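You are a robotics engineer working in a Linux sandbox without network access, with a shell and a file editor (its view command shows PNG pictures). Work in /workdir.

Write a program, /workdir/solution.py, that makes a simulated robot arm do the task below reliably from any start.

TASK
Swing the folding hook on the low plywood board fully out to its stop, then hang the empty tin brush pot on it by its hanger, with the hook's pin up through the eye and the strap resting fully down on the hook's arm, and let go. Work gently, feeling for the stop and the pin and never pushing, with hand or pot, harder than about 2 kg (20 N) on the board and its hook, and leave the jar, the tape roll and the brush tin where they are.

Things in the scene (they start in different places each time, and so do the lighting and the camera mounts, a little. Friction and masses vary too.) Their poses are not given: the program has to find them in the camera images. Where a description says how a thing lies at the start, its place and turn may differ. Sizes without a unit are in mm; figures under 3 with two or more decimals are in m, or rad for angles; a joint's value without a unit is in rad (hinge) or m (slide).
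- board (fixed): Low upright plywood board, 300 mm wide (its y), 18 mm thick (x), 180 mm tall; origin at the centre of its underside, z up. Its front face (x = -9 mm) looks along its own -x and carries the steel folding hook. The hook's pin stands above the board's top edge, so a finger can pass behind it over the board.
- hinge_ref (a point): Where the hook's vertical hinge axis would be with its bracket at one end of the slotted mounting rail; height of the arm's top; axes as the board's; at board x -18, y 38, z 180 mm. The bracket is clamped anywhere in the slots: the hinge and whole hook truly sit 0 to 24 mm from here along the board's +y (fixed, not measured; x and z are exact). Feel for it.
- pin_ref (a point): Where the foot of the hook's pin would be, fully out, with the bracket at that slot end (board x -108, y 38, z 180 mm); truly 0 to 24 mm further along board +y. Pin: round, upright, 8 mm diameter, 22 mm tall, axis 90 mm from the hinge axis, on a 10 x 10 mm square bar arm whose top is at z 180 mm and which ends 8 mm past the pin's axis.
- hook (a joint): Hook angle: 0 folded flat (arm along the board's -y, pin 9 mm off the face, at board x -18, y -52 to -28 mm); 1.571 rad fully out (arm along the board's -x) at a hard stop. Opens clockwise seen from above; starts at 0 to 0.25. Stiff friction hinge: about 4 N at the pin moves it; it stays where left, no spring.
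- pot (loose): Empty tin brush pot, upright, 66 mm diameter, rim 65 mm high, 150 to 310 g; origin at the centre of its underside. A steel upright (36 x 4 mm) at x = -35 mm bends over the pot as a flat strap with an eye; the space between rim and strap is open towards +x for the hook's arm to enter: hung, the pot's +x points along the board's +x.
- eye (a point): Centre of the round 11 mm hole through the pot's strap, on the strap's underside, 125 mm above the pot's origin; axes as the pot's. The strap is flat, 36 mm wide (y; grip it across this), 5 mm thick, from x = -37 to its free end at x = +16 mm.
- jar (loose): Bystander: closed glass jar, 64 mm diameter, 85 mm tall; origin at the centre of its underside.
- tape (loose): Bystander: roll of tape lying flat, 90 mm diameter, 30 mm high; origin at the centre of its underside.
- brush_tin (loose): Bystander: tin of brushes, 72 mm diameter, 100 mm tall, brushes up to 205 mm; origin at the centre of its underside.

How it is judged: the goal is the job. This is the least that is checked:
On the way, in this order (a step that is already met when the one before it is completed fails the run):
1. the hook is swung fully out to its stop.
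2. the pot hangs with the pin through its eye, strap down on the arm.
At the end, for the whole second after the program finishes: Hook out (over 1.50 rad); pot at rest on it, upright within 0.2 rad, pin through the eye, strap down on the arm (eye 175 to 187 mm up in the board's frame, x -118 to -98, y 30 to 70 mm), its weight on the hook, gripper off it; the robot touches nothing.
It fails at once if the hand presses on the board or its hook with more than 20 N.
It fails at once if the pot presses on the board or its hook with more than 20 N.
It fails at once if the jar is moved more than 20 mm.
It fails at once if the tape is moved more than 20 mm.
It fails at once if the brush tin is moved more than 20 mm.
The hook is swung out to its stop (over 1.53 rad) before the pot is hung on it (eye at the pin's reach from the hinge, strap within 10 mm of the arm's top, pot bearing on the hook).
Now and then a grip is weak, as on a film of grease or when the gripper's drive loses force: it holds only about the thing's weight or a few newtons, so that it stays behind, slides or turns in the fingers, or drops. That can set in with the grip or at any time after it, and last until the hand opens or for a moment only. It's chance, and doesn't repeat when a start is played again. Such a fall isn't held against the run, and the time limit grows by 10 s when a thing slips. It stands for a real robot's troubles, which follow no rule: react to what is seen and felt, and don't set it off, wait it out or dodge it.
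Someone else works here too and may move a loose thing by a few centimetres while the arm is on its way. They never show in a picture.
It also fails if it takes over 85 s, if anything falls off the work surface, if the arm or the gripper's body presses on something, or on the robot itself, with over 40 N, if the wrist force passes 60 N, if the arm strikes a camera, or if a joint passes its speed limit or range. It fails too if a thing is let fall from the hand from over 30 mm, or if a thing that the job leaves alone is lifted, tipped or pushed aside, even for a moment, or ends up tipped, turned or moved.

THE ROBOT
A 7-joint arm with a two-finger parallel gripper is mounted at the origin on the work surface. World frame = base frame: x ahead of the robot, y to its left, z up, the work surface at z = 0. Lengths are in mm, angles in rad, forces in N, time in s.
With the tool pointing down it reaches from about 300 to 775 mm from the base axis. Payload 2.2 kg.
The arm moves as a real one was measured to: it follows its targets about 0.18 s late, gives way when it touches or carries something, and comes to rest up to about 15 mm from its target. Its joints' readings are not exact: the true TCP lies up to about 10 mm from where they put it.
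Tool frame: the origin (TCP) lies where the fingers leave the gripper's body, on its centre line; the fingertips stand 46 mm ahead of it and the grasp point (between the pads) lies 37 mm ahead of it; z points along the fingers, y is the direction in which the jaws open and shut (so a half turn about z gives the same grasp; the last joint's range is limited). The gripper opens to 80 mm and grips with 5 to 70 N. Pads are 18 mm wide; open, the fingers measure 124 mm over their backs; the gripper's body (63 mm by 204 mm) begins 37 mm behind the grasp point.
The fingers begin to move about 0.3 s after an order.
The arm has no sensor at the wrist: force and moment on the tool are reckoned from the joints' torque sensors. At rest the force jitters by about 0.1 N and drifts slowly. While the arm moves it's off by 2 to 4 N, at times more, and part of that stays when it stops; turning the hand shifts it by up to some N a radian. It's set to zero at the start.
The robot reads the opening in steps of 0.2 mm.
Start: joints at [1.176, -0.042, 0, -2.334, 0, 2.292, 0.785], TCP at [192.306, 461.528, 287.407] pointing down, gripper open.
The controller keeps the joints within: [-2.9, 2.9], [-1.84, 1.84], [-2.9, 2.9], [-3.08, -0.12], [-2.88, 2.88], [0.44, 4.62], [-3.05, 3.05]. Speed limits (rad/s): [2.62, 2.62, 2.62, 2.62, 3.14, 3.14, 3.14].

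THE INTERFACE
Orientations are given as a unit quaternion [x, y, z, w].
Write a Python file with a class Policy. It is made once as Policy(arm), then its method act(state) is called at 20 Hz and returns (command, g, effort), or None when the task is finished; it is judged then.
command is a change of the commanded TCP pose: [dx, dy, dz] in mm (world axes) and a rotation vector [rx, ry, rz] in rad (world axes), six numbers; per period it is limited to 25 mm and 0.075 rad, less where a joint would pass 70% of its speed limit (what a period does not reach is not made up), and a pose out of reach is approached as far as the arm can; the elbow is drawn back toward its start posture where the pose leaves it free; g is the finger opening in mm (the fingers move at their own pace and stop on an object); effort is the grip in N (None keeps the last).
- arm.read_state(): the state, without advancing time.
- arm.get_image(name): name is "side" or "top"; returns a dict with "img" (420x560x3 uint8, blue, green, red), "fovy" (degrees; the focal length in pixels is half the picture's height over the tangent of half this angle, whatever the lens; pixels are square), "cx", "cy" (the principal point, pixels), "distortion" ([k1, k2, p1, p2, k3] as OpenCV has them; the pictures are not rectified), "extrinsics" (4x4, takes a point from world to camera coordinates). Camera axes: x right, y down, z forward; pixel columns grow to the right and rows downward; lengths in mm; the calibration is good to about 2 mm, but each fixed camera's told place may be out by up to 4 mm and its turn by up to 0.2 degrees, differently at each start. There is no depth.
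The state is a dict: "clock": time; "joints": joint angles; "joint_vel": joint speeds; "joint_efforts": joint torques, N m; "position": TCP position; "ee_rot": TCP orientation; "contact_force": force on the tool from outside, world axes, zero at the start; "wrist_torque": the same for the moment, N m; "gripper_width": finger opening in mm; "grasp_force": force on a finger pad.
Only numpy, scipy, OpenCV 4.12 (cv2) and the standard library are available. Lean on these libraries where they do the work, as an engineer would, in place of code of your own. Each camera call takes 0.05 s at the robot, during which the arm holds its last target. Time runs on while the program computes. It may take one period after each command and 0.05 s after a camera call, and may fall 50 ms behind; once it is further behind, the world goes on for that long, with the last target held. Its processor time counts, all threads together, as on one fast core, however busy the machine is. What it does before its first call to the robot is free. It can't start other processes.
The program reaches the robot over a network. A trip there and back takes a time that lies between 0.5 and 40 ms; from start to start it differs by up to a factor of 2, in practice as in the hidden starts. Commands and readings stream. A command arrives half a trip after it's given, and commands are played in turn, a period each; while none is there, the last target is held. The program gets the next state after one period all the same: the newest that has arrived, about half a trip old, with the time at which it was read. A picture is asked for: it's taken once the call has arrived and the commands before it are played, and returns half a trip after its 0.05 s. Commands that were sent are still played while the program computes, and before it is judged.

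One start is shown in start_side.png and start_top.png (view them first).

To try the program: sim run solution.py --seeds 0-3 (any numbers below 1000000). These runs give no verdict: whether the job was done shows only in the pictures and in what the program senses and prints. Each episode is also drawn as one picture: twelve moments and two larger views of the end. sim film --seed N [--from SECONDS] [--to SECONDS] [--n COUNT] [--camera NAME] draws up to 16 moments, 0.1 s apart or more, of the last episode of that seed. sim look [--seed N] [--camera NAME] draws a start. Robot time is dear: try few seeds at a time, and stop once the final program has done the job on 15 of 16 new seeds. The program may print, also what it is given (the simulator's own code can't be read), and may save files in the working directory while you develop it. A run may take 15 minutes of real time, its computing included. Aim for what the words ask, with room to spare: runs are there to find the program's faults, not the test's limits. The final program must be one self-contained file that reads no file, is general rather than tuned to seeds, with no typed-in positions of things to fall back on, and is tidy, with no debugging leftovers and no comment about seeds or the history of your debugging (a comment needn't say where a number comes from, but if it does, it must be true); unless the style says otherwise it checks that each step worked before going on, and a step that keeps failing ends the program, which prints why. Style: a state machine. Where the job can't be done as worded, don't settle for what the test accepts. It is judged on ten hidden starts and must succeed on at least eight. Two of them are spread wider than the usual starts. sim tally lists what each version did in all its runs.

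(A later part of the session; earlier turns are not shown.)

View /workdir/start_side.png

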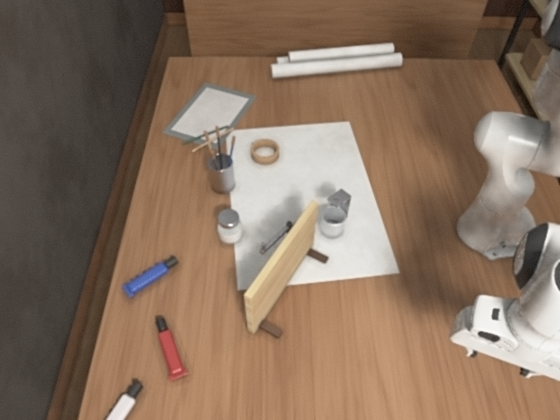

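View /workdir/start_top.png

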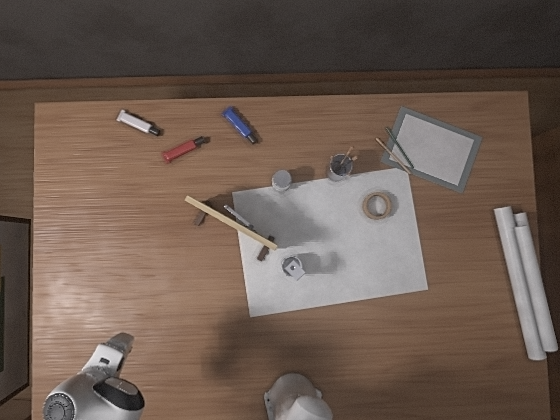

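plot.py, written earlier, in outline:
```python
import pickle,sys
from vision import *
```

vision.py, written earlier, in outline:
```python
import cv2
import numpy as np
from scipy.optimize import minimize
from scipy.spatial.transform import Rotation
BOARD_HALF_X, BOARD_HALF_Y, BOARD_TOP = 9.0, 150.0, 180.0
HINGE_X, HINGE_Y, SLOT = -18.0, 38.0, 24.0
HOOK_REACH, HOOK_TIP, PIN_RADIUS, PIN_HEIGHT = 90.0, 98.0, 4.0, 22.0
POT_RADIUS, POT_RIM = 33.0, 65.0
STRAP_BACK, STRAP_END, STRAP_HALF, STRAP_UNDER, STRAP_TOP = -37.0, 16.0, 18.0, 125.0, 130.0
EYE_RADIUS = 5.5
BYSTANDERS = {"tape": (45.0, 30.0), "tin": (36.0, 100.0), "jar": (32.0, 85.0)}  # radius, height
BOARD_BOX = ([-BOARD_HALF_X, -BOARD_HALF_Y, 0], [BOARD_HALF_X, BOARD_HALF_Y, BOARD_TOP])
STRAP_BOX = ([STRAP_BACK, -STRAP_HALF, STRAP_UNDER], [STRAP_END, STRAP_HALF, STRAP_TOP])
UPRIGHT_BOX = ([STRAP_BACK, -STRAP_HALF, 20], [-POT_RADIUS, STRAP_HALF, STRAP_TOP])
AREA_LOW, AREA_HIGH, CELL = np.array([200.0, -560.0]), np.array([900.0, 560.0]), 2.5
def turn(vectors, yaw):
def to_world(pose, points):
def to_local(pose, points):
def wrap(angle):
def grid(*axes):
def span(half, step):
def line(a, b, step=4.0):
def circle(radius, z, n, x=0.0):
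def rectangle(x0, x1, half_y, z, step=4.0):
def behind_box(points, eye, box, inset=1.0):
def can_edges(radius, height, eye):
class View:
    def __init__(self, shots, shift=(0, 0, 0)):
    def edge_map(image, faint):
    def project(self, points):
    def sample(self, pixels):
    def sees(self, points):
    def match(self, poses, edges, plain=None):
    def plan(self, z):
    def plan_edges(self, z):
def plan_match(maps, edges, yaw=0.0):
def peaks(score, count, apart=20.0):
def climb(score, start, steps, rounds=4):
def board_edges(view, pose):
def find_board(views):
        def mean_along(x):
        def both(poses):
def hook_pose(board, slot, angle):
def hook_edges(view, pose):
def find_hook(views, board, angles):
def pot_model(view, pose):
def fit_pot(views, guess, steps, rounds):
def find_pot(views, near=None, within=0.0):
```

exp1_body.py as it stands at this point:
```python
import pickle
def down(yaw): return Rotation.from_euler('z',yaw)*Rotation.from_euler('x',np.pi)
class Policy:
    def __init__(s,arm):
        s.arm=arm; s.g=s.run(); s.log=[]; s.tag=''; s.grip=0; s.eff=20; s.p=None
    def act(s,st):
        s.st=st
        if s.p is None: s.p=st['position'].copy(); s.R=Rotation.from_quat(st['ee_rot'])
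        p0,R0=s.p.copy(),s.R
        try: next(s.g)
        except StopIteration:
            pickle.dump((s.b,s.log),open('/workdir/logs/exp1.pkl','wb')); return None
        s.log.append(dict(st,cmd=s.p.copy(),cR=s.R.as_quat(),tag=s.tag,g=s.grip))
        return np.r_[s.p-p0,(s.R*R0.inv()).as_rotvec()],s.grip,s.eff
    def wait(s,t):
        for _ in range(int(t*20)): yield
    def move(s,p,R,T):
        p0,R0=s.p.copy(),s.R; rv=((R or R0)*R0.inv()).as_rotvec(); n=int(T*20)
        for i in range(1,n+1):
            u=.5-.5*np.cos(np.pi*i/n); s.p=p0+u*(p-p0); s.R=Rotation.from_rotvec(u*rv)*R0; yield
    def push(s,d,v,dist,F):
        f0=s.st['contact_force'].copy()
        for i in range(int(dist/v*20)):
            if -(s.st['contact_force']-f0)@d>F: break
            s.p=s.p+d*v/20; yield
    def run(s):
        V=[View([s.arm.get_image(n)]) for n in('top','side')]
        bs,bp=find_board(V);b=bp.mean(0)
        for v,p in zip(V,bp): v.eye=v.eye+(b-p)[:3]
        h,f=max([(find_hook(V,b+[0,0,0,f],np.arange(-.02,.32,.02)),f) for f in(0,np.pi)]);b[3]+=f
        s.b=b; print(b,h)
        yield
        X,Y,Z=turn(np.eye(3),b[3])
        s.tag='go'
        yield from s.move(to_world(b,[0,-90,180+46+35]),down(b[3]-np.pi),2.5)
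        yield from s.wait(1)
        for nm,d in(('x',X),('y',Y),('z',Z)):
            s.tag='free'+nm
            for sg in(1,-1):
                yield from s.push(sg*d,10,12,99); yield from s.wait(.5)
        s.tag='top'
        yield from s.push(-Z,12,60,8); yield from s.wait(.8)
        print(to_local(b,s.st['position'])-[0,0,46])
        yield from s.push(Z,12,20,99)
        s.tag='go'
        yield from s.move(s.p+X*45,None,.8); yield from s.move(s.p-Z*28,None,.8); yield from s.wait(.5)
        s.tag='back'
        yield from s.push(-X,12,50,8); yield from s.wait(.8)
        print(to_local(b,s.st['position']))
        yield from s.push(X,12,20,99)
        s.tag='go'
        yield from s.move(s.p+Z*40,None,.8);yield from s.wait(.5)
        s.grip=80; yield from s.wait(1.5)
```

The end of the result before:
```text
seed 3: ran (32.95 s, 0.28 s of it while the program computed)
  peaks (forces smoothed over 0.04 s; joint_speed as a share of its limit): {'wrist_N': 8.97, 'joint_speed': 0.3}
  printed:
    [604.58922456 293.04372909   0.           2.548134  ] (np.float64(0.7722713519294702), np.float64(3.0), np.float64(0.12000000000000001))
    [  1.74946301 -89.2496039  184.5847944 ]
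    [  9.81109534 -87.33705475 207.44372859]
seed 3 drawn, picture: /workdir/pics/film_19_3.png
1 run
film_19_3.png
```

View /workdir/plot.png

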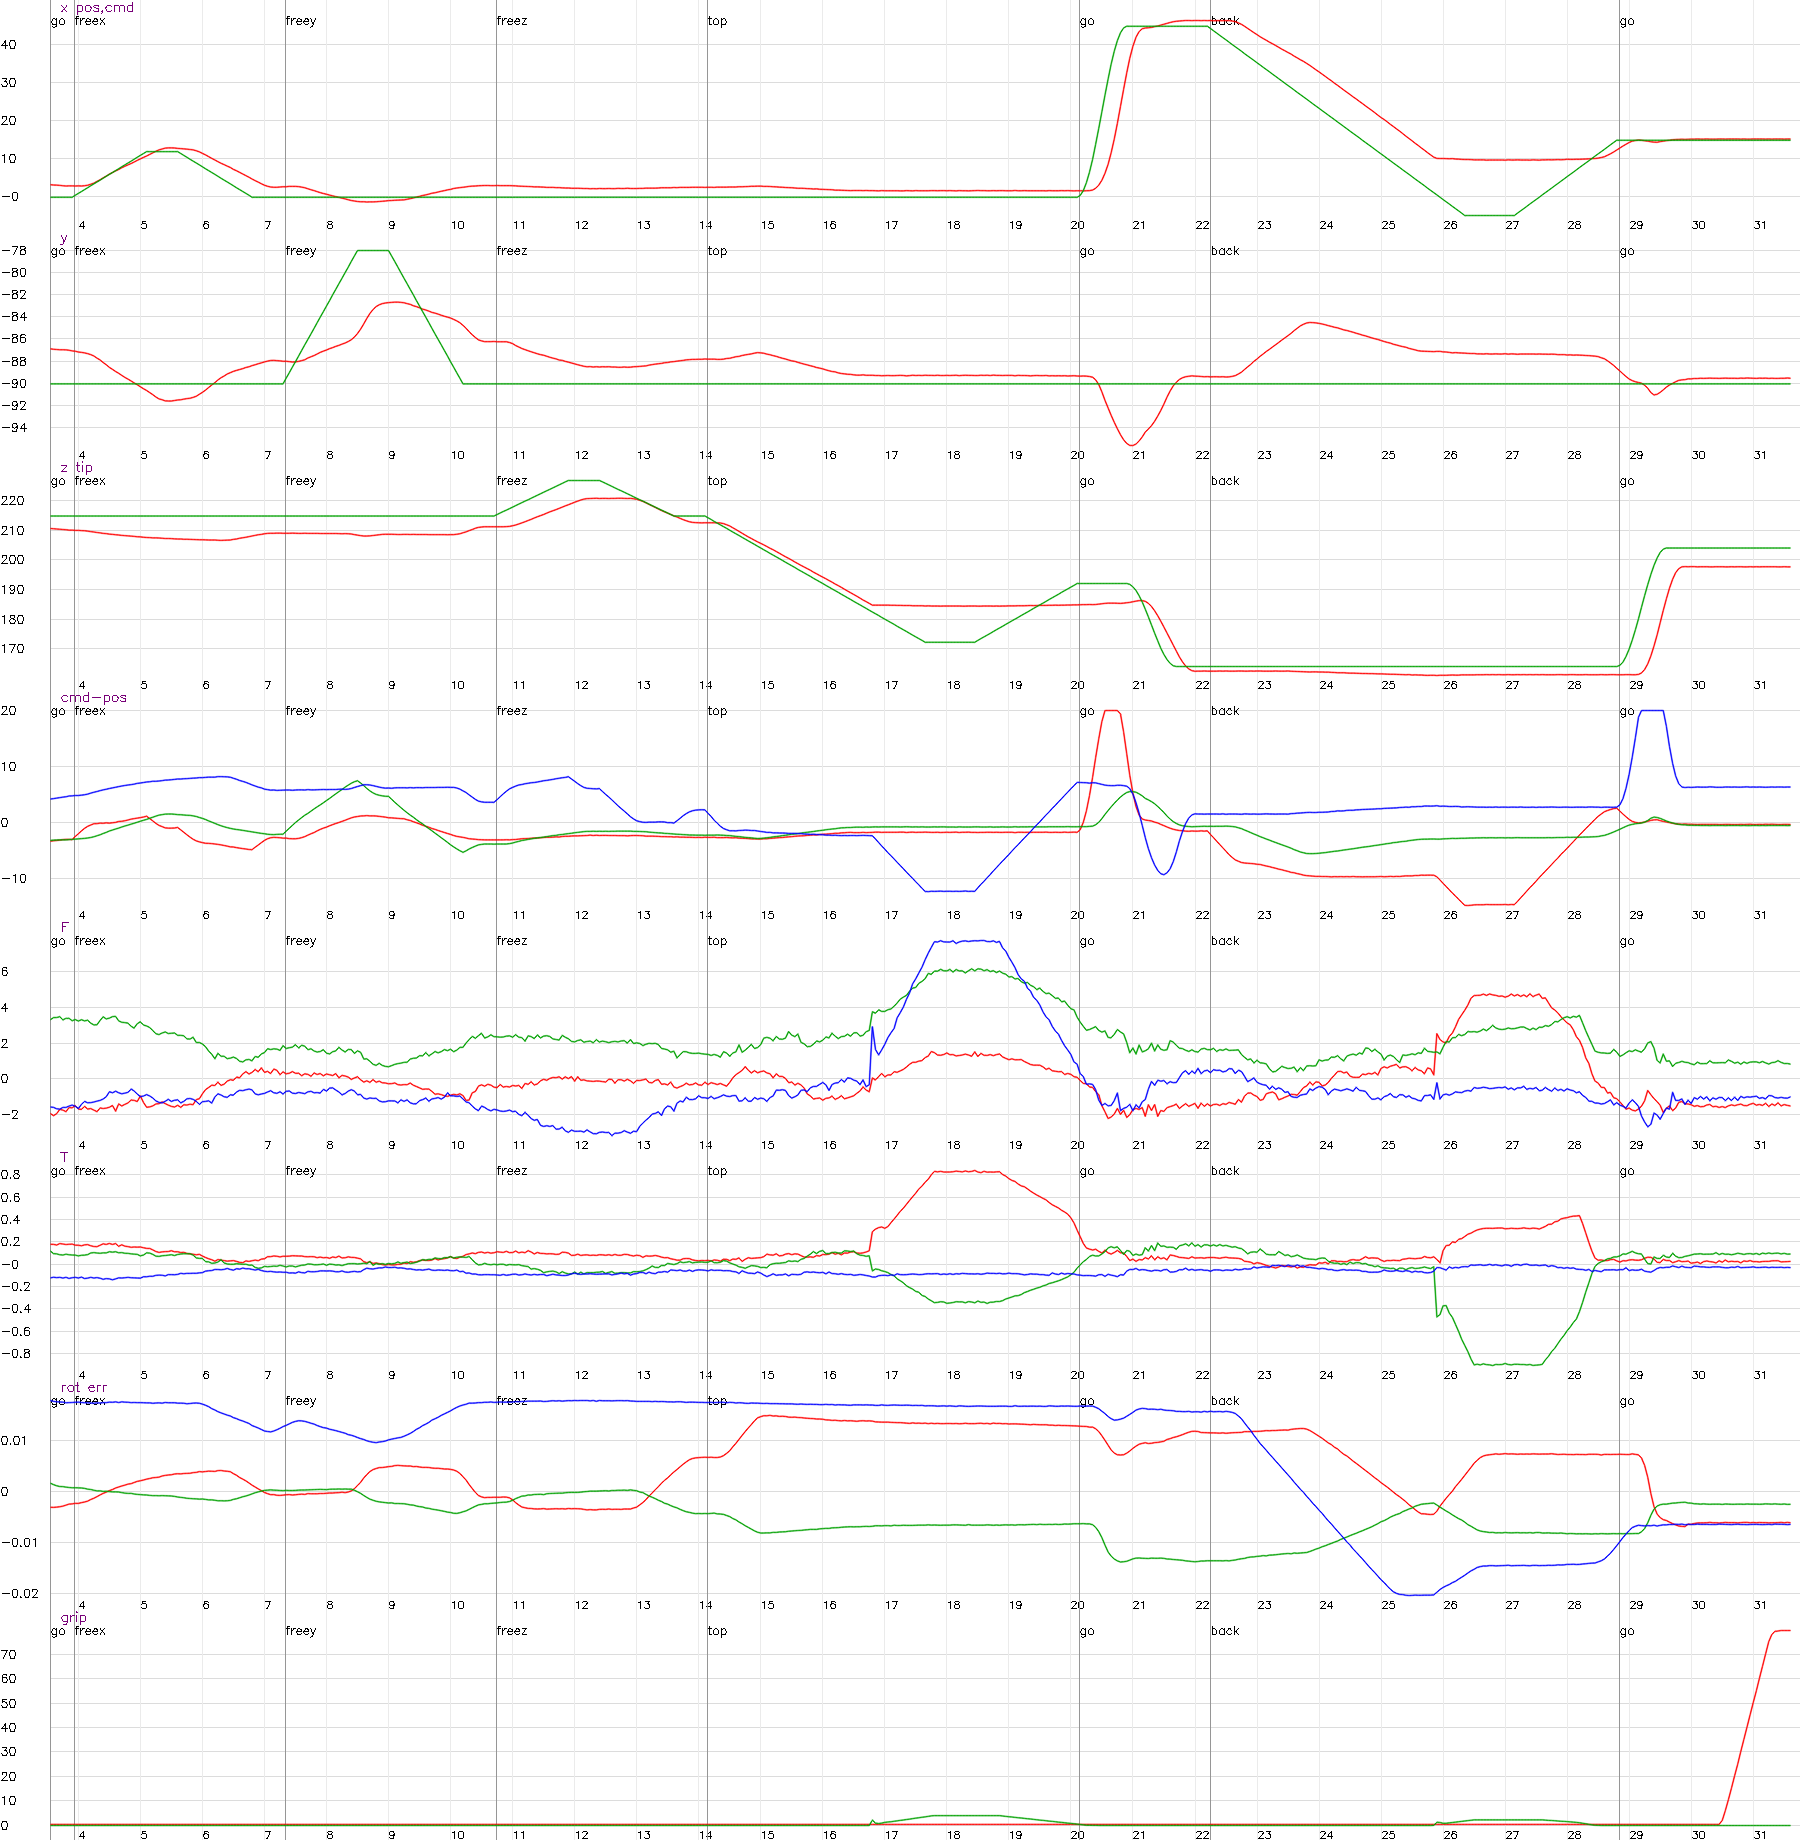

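```bash
cd /workdir; cat > ident.py <<'E'
from plot import *
b,L=pickle.load(open('logs/exp1.pkl','rb'))
A=lambda k:np.array([l[k] for l in L]); t=A('clock')
def fk(q):
    a=[0,0,0,82.5,-82.5,0,88];d=[333,0,316,0,384,0,0];al=np.array([0,-1,1,1,-1,1,1])*np.pi/2
    T=np.eye(4);Z=[];O=[]
    for i in range(7):
        M=np.eye(4);M[:3,:3]=Rotation.from_euler('XZ',[al[i],q[i]]).as_matrix();M[:3,3]=[a[i],-d[i]*np.sin(al[i]),d[i]*np.cos(al[i])];T=T@M;Z.append(T[:3,2]);O.append(T[:3,3])
    return T,np.array(Z),np.array(O)
T,Z,O=fk(L[50]['joints']);print(T[:3,:3].T@(L[50]['position']-T[:3,3]),L[50]['joints'],L[-1]['joints'])
P=A('position');C=A('cmd');n=4
Cd=np.vstack([C[:1].repeat(n,0),C[:-n]]);az=np.arctan2(P[:,1],P[:,0])
Q=A('joints')
m=t>3.5
plot([('lag rad,tan,z',np.clip(turn(Cd-P,-az),-12,12)[m]),('cmd rad,tan,z',turn(C-C[m][0],-az)[m]),('qd',np.clip(A('joint_vel'),-.06,.06)[m]),('q',(Q-Q[m][0])[m])],t[m],list(A('tag')[m]),'plot.png')
for n in range(2,8):
    v=np.diff(P,axis=0)[n:];w=np.diff(C,axis=0)[:-n];print(n,np.abs(v-w).mean())
F=A('contact_force');Tq=A('wrist_torque')
for a,c in((16.3,18.2),(25.5,27.2)):
    i,j=np.searchsorted(t,[a,c]);print(F[j]-F[i],Tq[j]-Tq[i])
print(np.diff(t)[5:].min(),np.diff(t)[5:].max())
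E
python3 ident.py
```

View /workdir/plot.png

View /workdir/pics/film_19_3.png

```text
[-2.70894418e-14 -3.39728246e-14  1.73000000e+02] [ 0.69743523  0.69560888 -0.24438651 -1.3432029   0.14976299  2.02032242
  1.75227437] [ 0.53490857  0.73927556 -0.00871868 -1.28607973  0.011907    2.02969569
  1.90844346]
2 0.21781947753785683
3 0.18532328106448895
4 0.1548144710875027
5 0.1319463061046753
6 0.14103578197510083
7 0.1652465366901298
[-4.08578619 -1.66655999  7.89481502] [-0.34616359  0.78388523  0.00894734]
[-4.17209106  0.9477159   0.61617346] [0.25467527 0.86291884 0.05296533]
0.04999999999999716 0.05000000000000071
```

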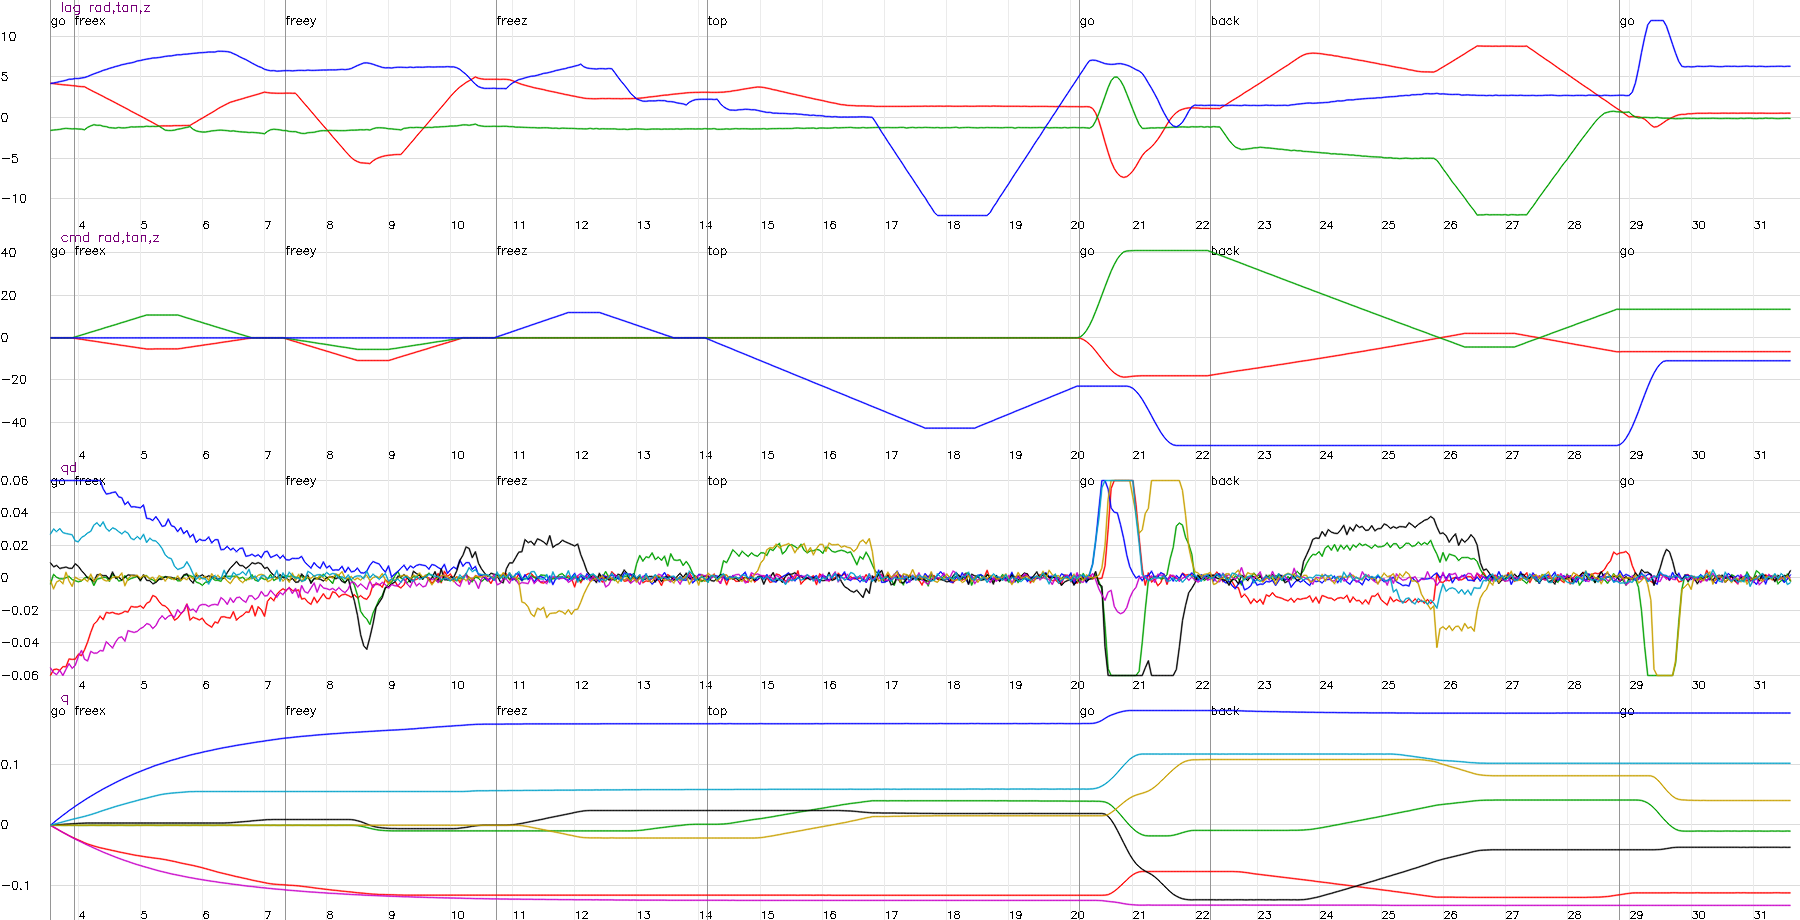

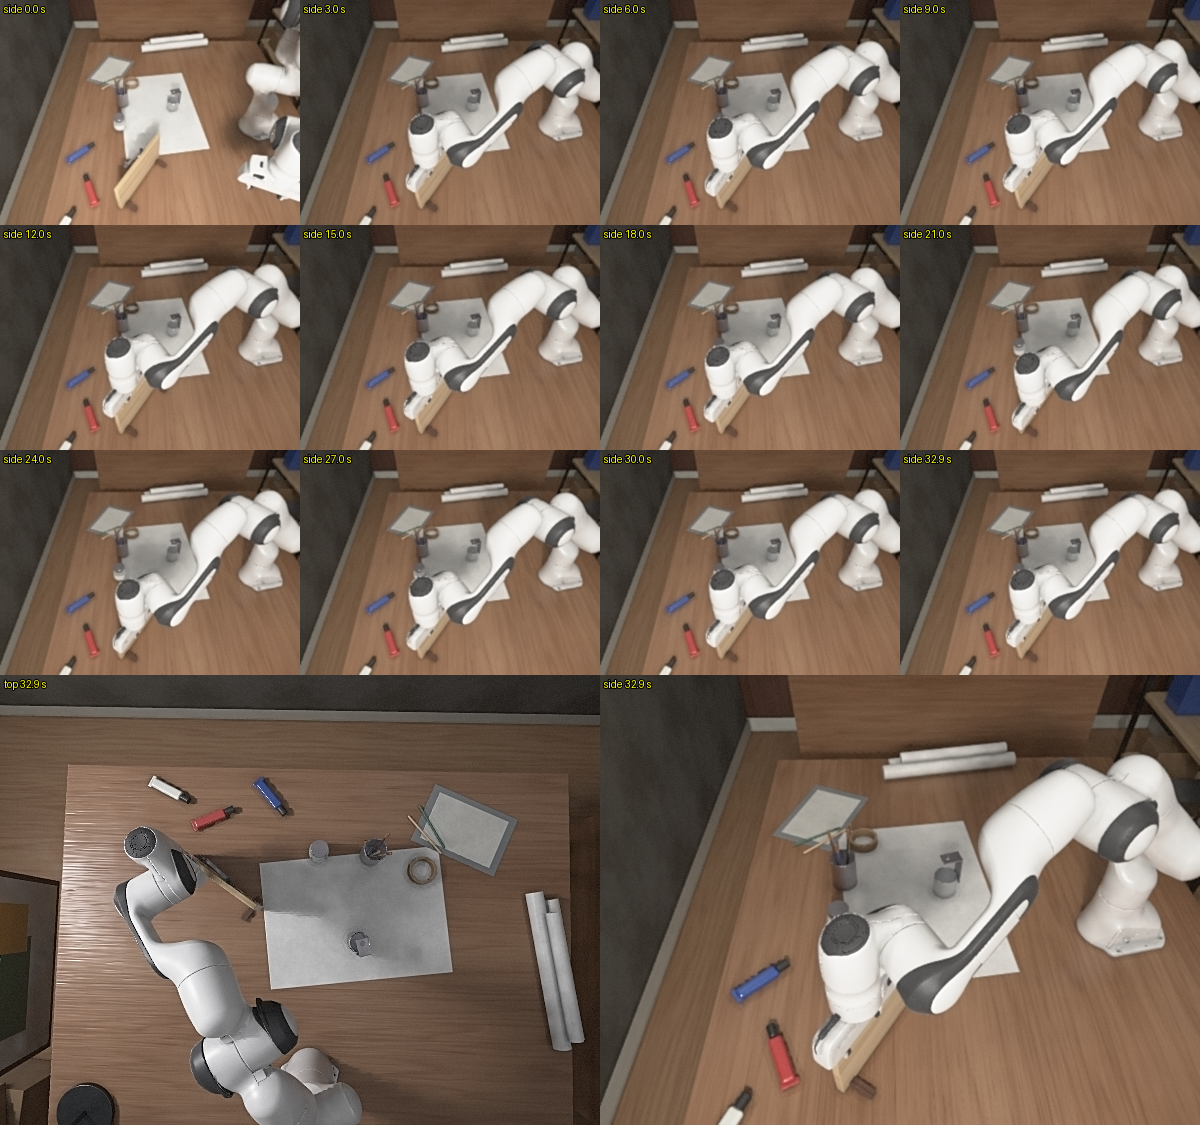

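```bash
cd /workdir; cat > clr.py <<'E'
import pickle
from vision import *
np.set_printoptions(precision=0,suppress=True)
out={}
for i in range(16):
    d=pickle.load(open(f'data/s{i}.pkl','rb'))
    V=[View(d[n][:2]) for n in('top','side')]
    bs,bp=find_board(V);b=bp.mean(0)
    for v,p in zip(V,bp): v.eye=v.eye+(b-p)[:3]
    h=find_hook(V,b,np.arange(-.02,.32,.02))
    p,ps=find_pot(V);by=find_bystanders(V,p)
    pin=np.array([*to_world(b,[-108,38+h[1],0]),b[3]])
    out[i]=b,h,p,by
    L=lambda f,q:to_local(f,np.r_[q[:2],0])[:2]
    print(i,'r pin0 %.0f'%np.linalg.norm(to_world(hook_pose(b,h[1],h[2]),[90,0,0])),'r out %.0f'%np.linalg.norm(pin[:2]),'rel pin: jar',L(pin,by['jar'][0]),'tin',L(pin,by['tin'][0]),'pot',L(pin,p),'| rel pot: tin',L(p,by['tin'][0]),'jar',L(p,by['jar'][0]),'boardend',L(p,to_world(b,[0,150,0])))
pickle.dump(out,open('scenes.pkl','wb'))
E
python3 clr.py
python3 - <<'E'
import pickle,cv2,numpy as np
from vision import *
S=pickle.load(open('scenes.pkl','rb'));T=[]
for i in range(12):
    d=pickle.load(open(f'data/s{i}.pkl','rb'))
    for n in('top','side'):
        v=View(d[n]);q=np.r_[S[i][3]['tin'][0],0,0];c=v.project(q[:3]+[0,0,150])
        im=cv2.resize(cv2.getRectSubPix(np.clip(np.exp(v.image)-20,0,255).astype(np.uint8),(70,70),tuple(map(float,c))),None,fx=4,fy=4,interpolation=cv2.INTER_CUBIC)
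        for p in v.project(to_world(q,circle(45,200,40)[:,:3])): cv2.circle(im,tuple(np.int32((p-c+35)*4)),1,(0,0,255),-1)
        T.append(im)
cv2.imwrite('z_by.png',np.vstack([np.hstack(T[i:i+6]) for i in range(0,24,6)]))
E
```

View /workdir/z_by.png

```text
0 r pin0 725 r out 668 rel pin: jar [-123.   11.] tin [-321.  184.] pot [-94. 111.] | rel pot: tin [ 91. 221.] jar [-98.  37.] boardend [ -35. -199.]
1 r pin0 649 r out 656 rel pin: jar [-107.   78.] tin [-165.  235.] pot [-19. 323.] | rel pot: tin [101. 137.] jar [-12. 259.] boardend [-200.  152.]
2 r pin0 548 r out 506 rel pin: jar [-148. -115.] tin [-318.    1.] pot [-120.  168.] | rel pot: tin [258.   6.] jar [199. 203.] boardend [-133.  199.]
3 r pin0 728 r out 700 rel pin: jar [-149.  154.] tin [-247.  298.] pot [ 14. 429.] | rel pot: tin [ 268. -115.] jar [315.  54.] boardend [183. 279.]
4 r pin0 645 r out 592 rel pin: jar [-211.   -6.] tin [-324.  126.] pot [-124.  180.] | rel pot: tin [ -70. -195.] jar [ 103. -178.] boardend [202. 143.]
5 r pin0 726 r out 703 rel pin: jar [-51.  63.] tin [-148.  173.] pot [-23. 207.] | rel pot: tin [126. -29.] jar [ 94. 113.] boardend [-70. 146.]
6 r pin0 688 r out 639 rel pin: jar [-237.   86.] tin [-294.  204.] pot [-150.  335.] | rel pot: tin [175. -84.] jar [264.  12.] boardend [135. 332.]
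7 r pin0 708 r out 658 rel pin: jar [-155.  135.] tin [-303.  252.] pot [ 30. 254.] | rel pot: tin [-275.  186.] jar [-220.    6.] boardend [ -20. -168.]
8 r pin0 673 r out 667 rel pin: jar [-33. 106.] tin [-167.  250.] pot [ 55. 311.] | rel pot: tin [ -66. -221.] jar [ 127. -184.] boardend [214. -72.]
9 r pin0 600 r out 586 rel pin: jar [-166.   40.] tin [-250.  165.] pot [-82. 138.] | rel pot: tin [ 96. 141.] jar [-53. 117.] boardend [-120. -154.]
10 r pin0 713 r out 688 rel pin: jar [-34.   5.] tin [-181.  181.] pot [ 94. 228.] | rel pot: tin [-160. -228.] jar [  69. -247.] boardend [102. -80.]
11 r pin0 581 r out 526 rel pin: jar [-187.  -17.] tin [-314.  -12.] pot [-297.  211.] | rel pot: tin [ 28. 222.] jar [-99. 234.] boardend [-399.  123.]
12 r pin0 762 r out 709 rel pin: jar [-153.  161.] tin [-286.  255.] pot [-255.  354.] | rel pot: tin [102. -18.] jar [178. 126.] boardend [203. 392.]
13 r pin0 671 r out 618 rel pin: jar [-249.   46.] tin [-360.  199.] pot [-153.  248.] | rel pot: tin [ 128. -170.] jar [224.  -7.] boardend [ 22. 294.]
14 r pin0 659 r out 635 rel pin: jar [-140.  164.] tin [-252.  278.] pot [-191.  358.] | rel pot: tin [18. 99.] jar [-135.  148.] boardend [-386.   94.]
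15 r pin0 664 r out 599 rel pin: jar [-244.   51.] tin [-380.  149.] pot [-300.  293.] | rel pot: tin [-89. 139.] jar [-240.   64.] boardend [-364. -268.]
```

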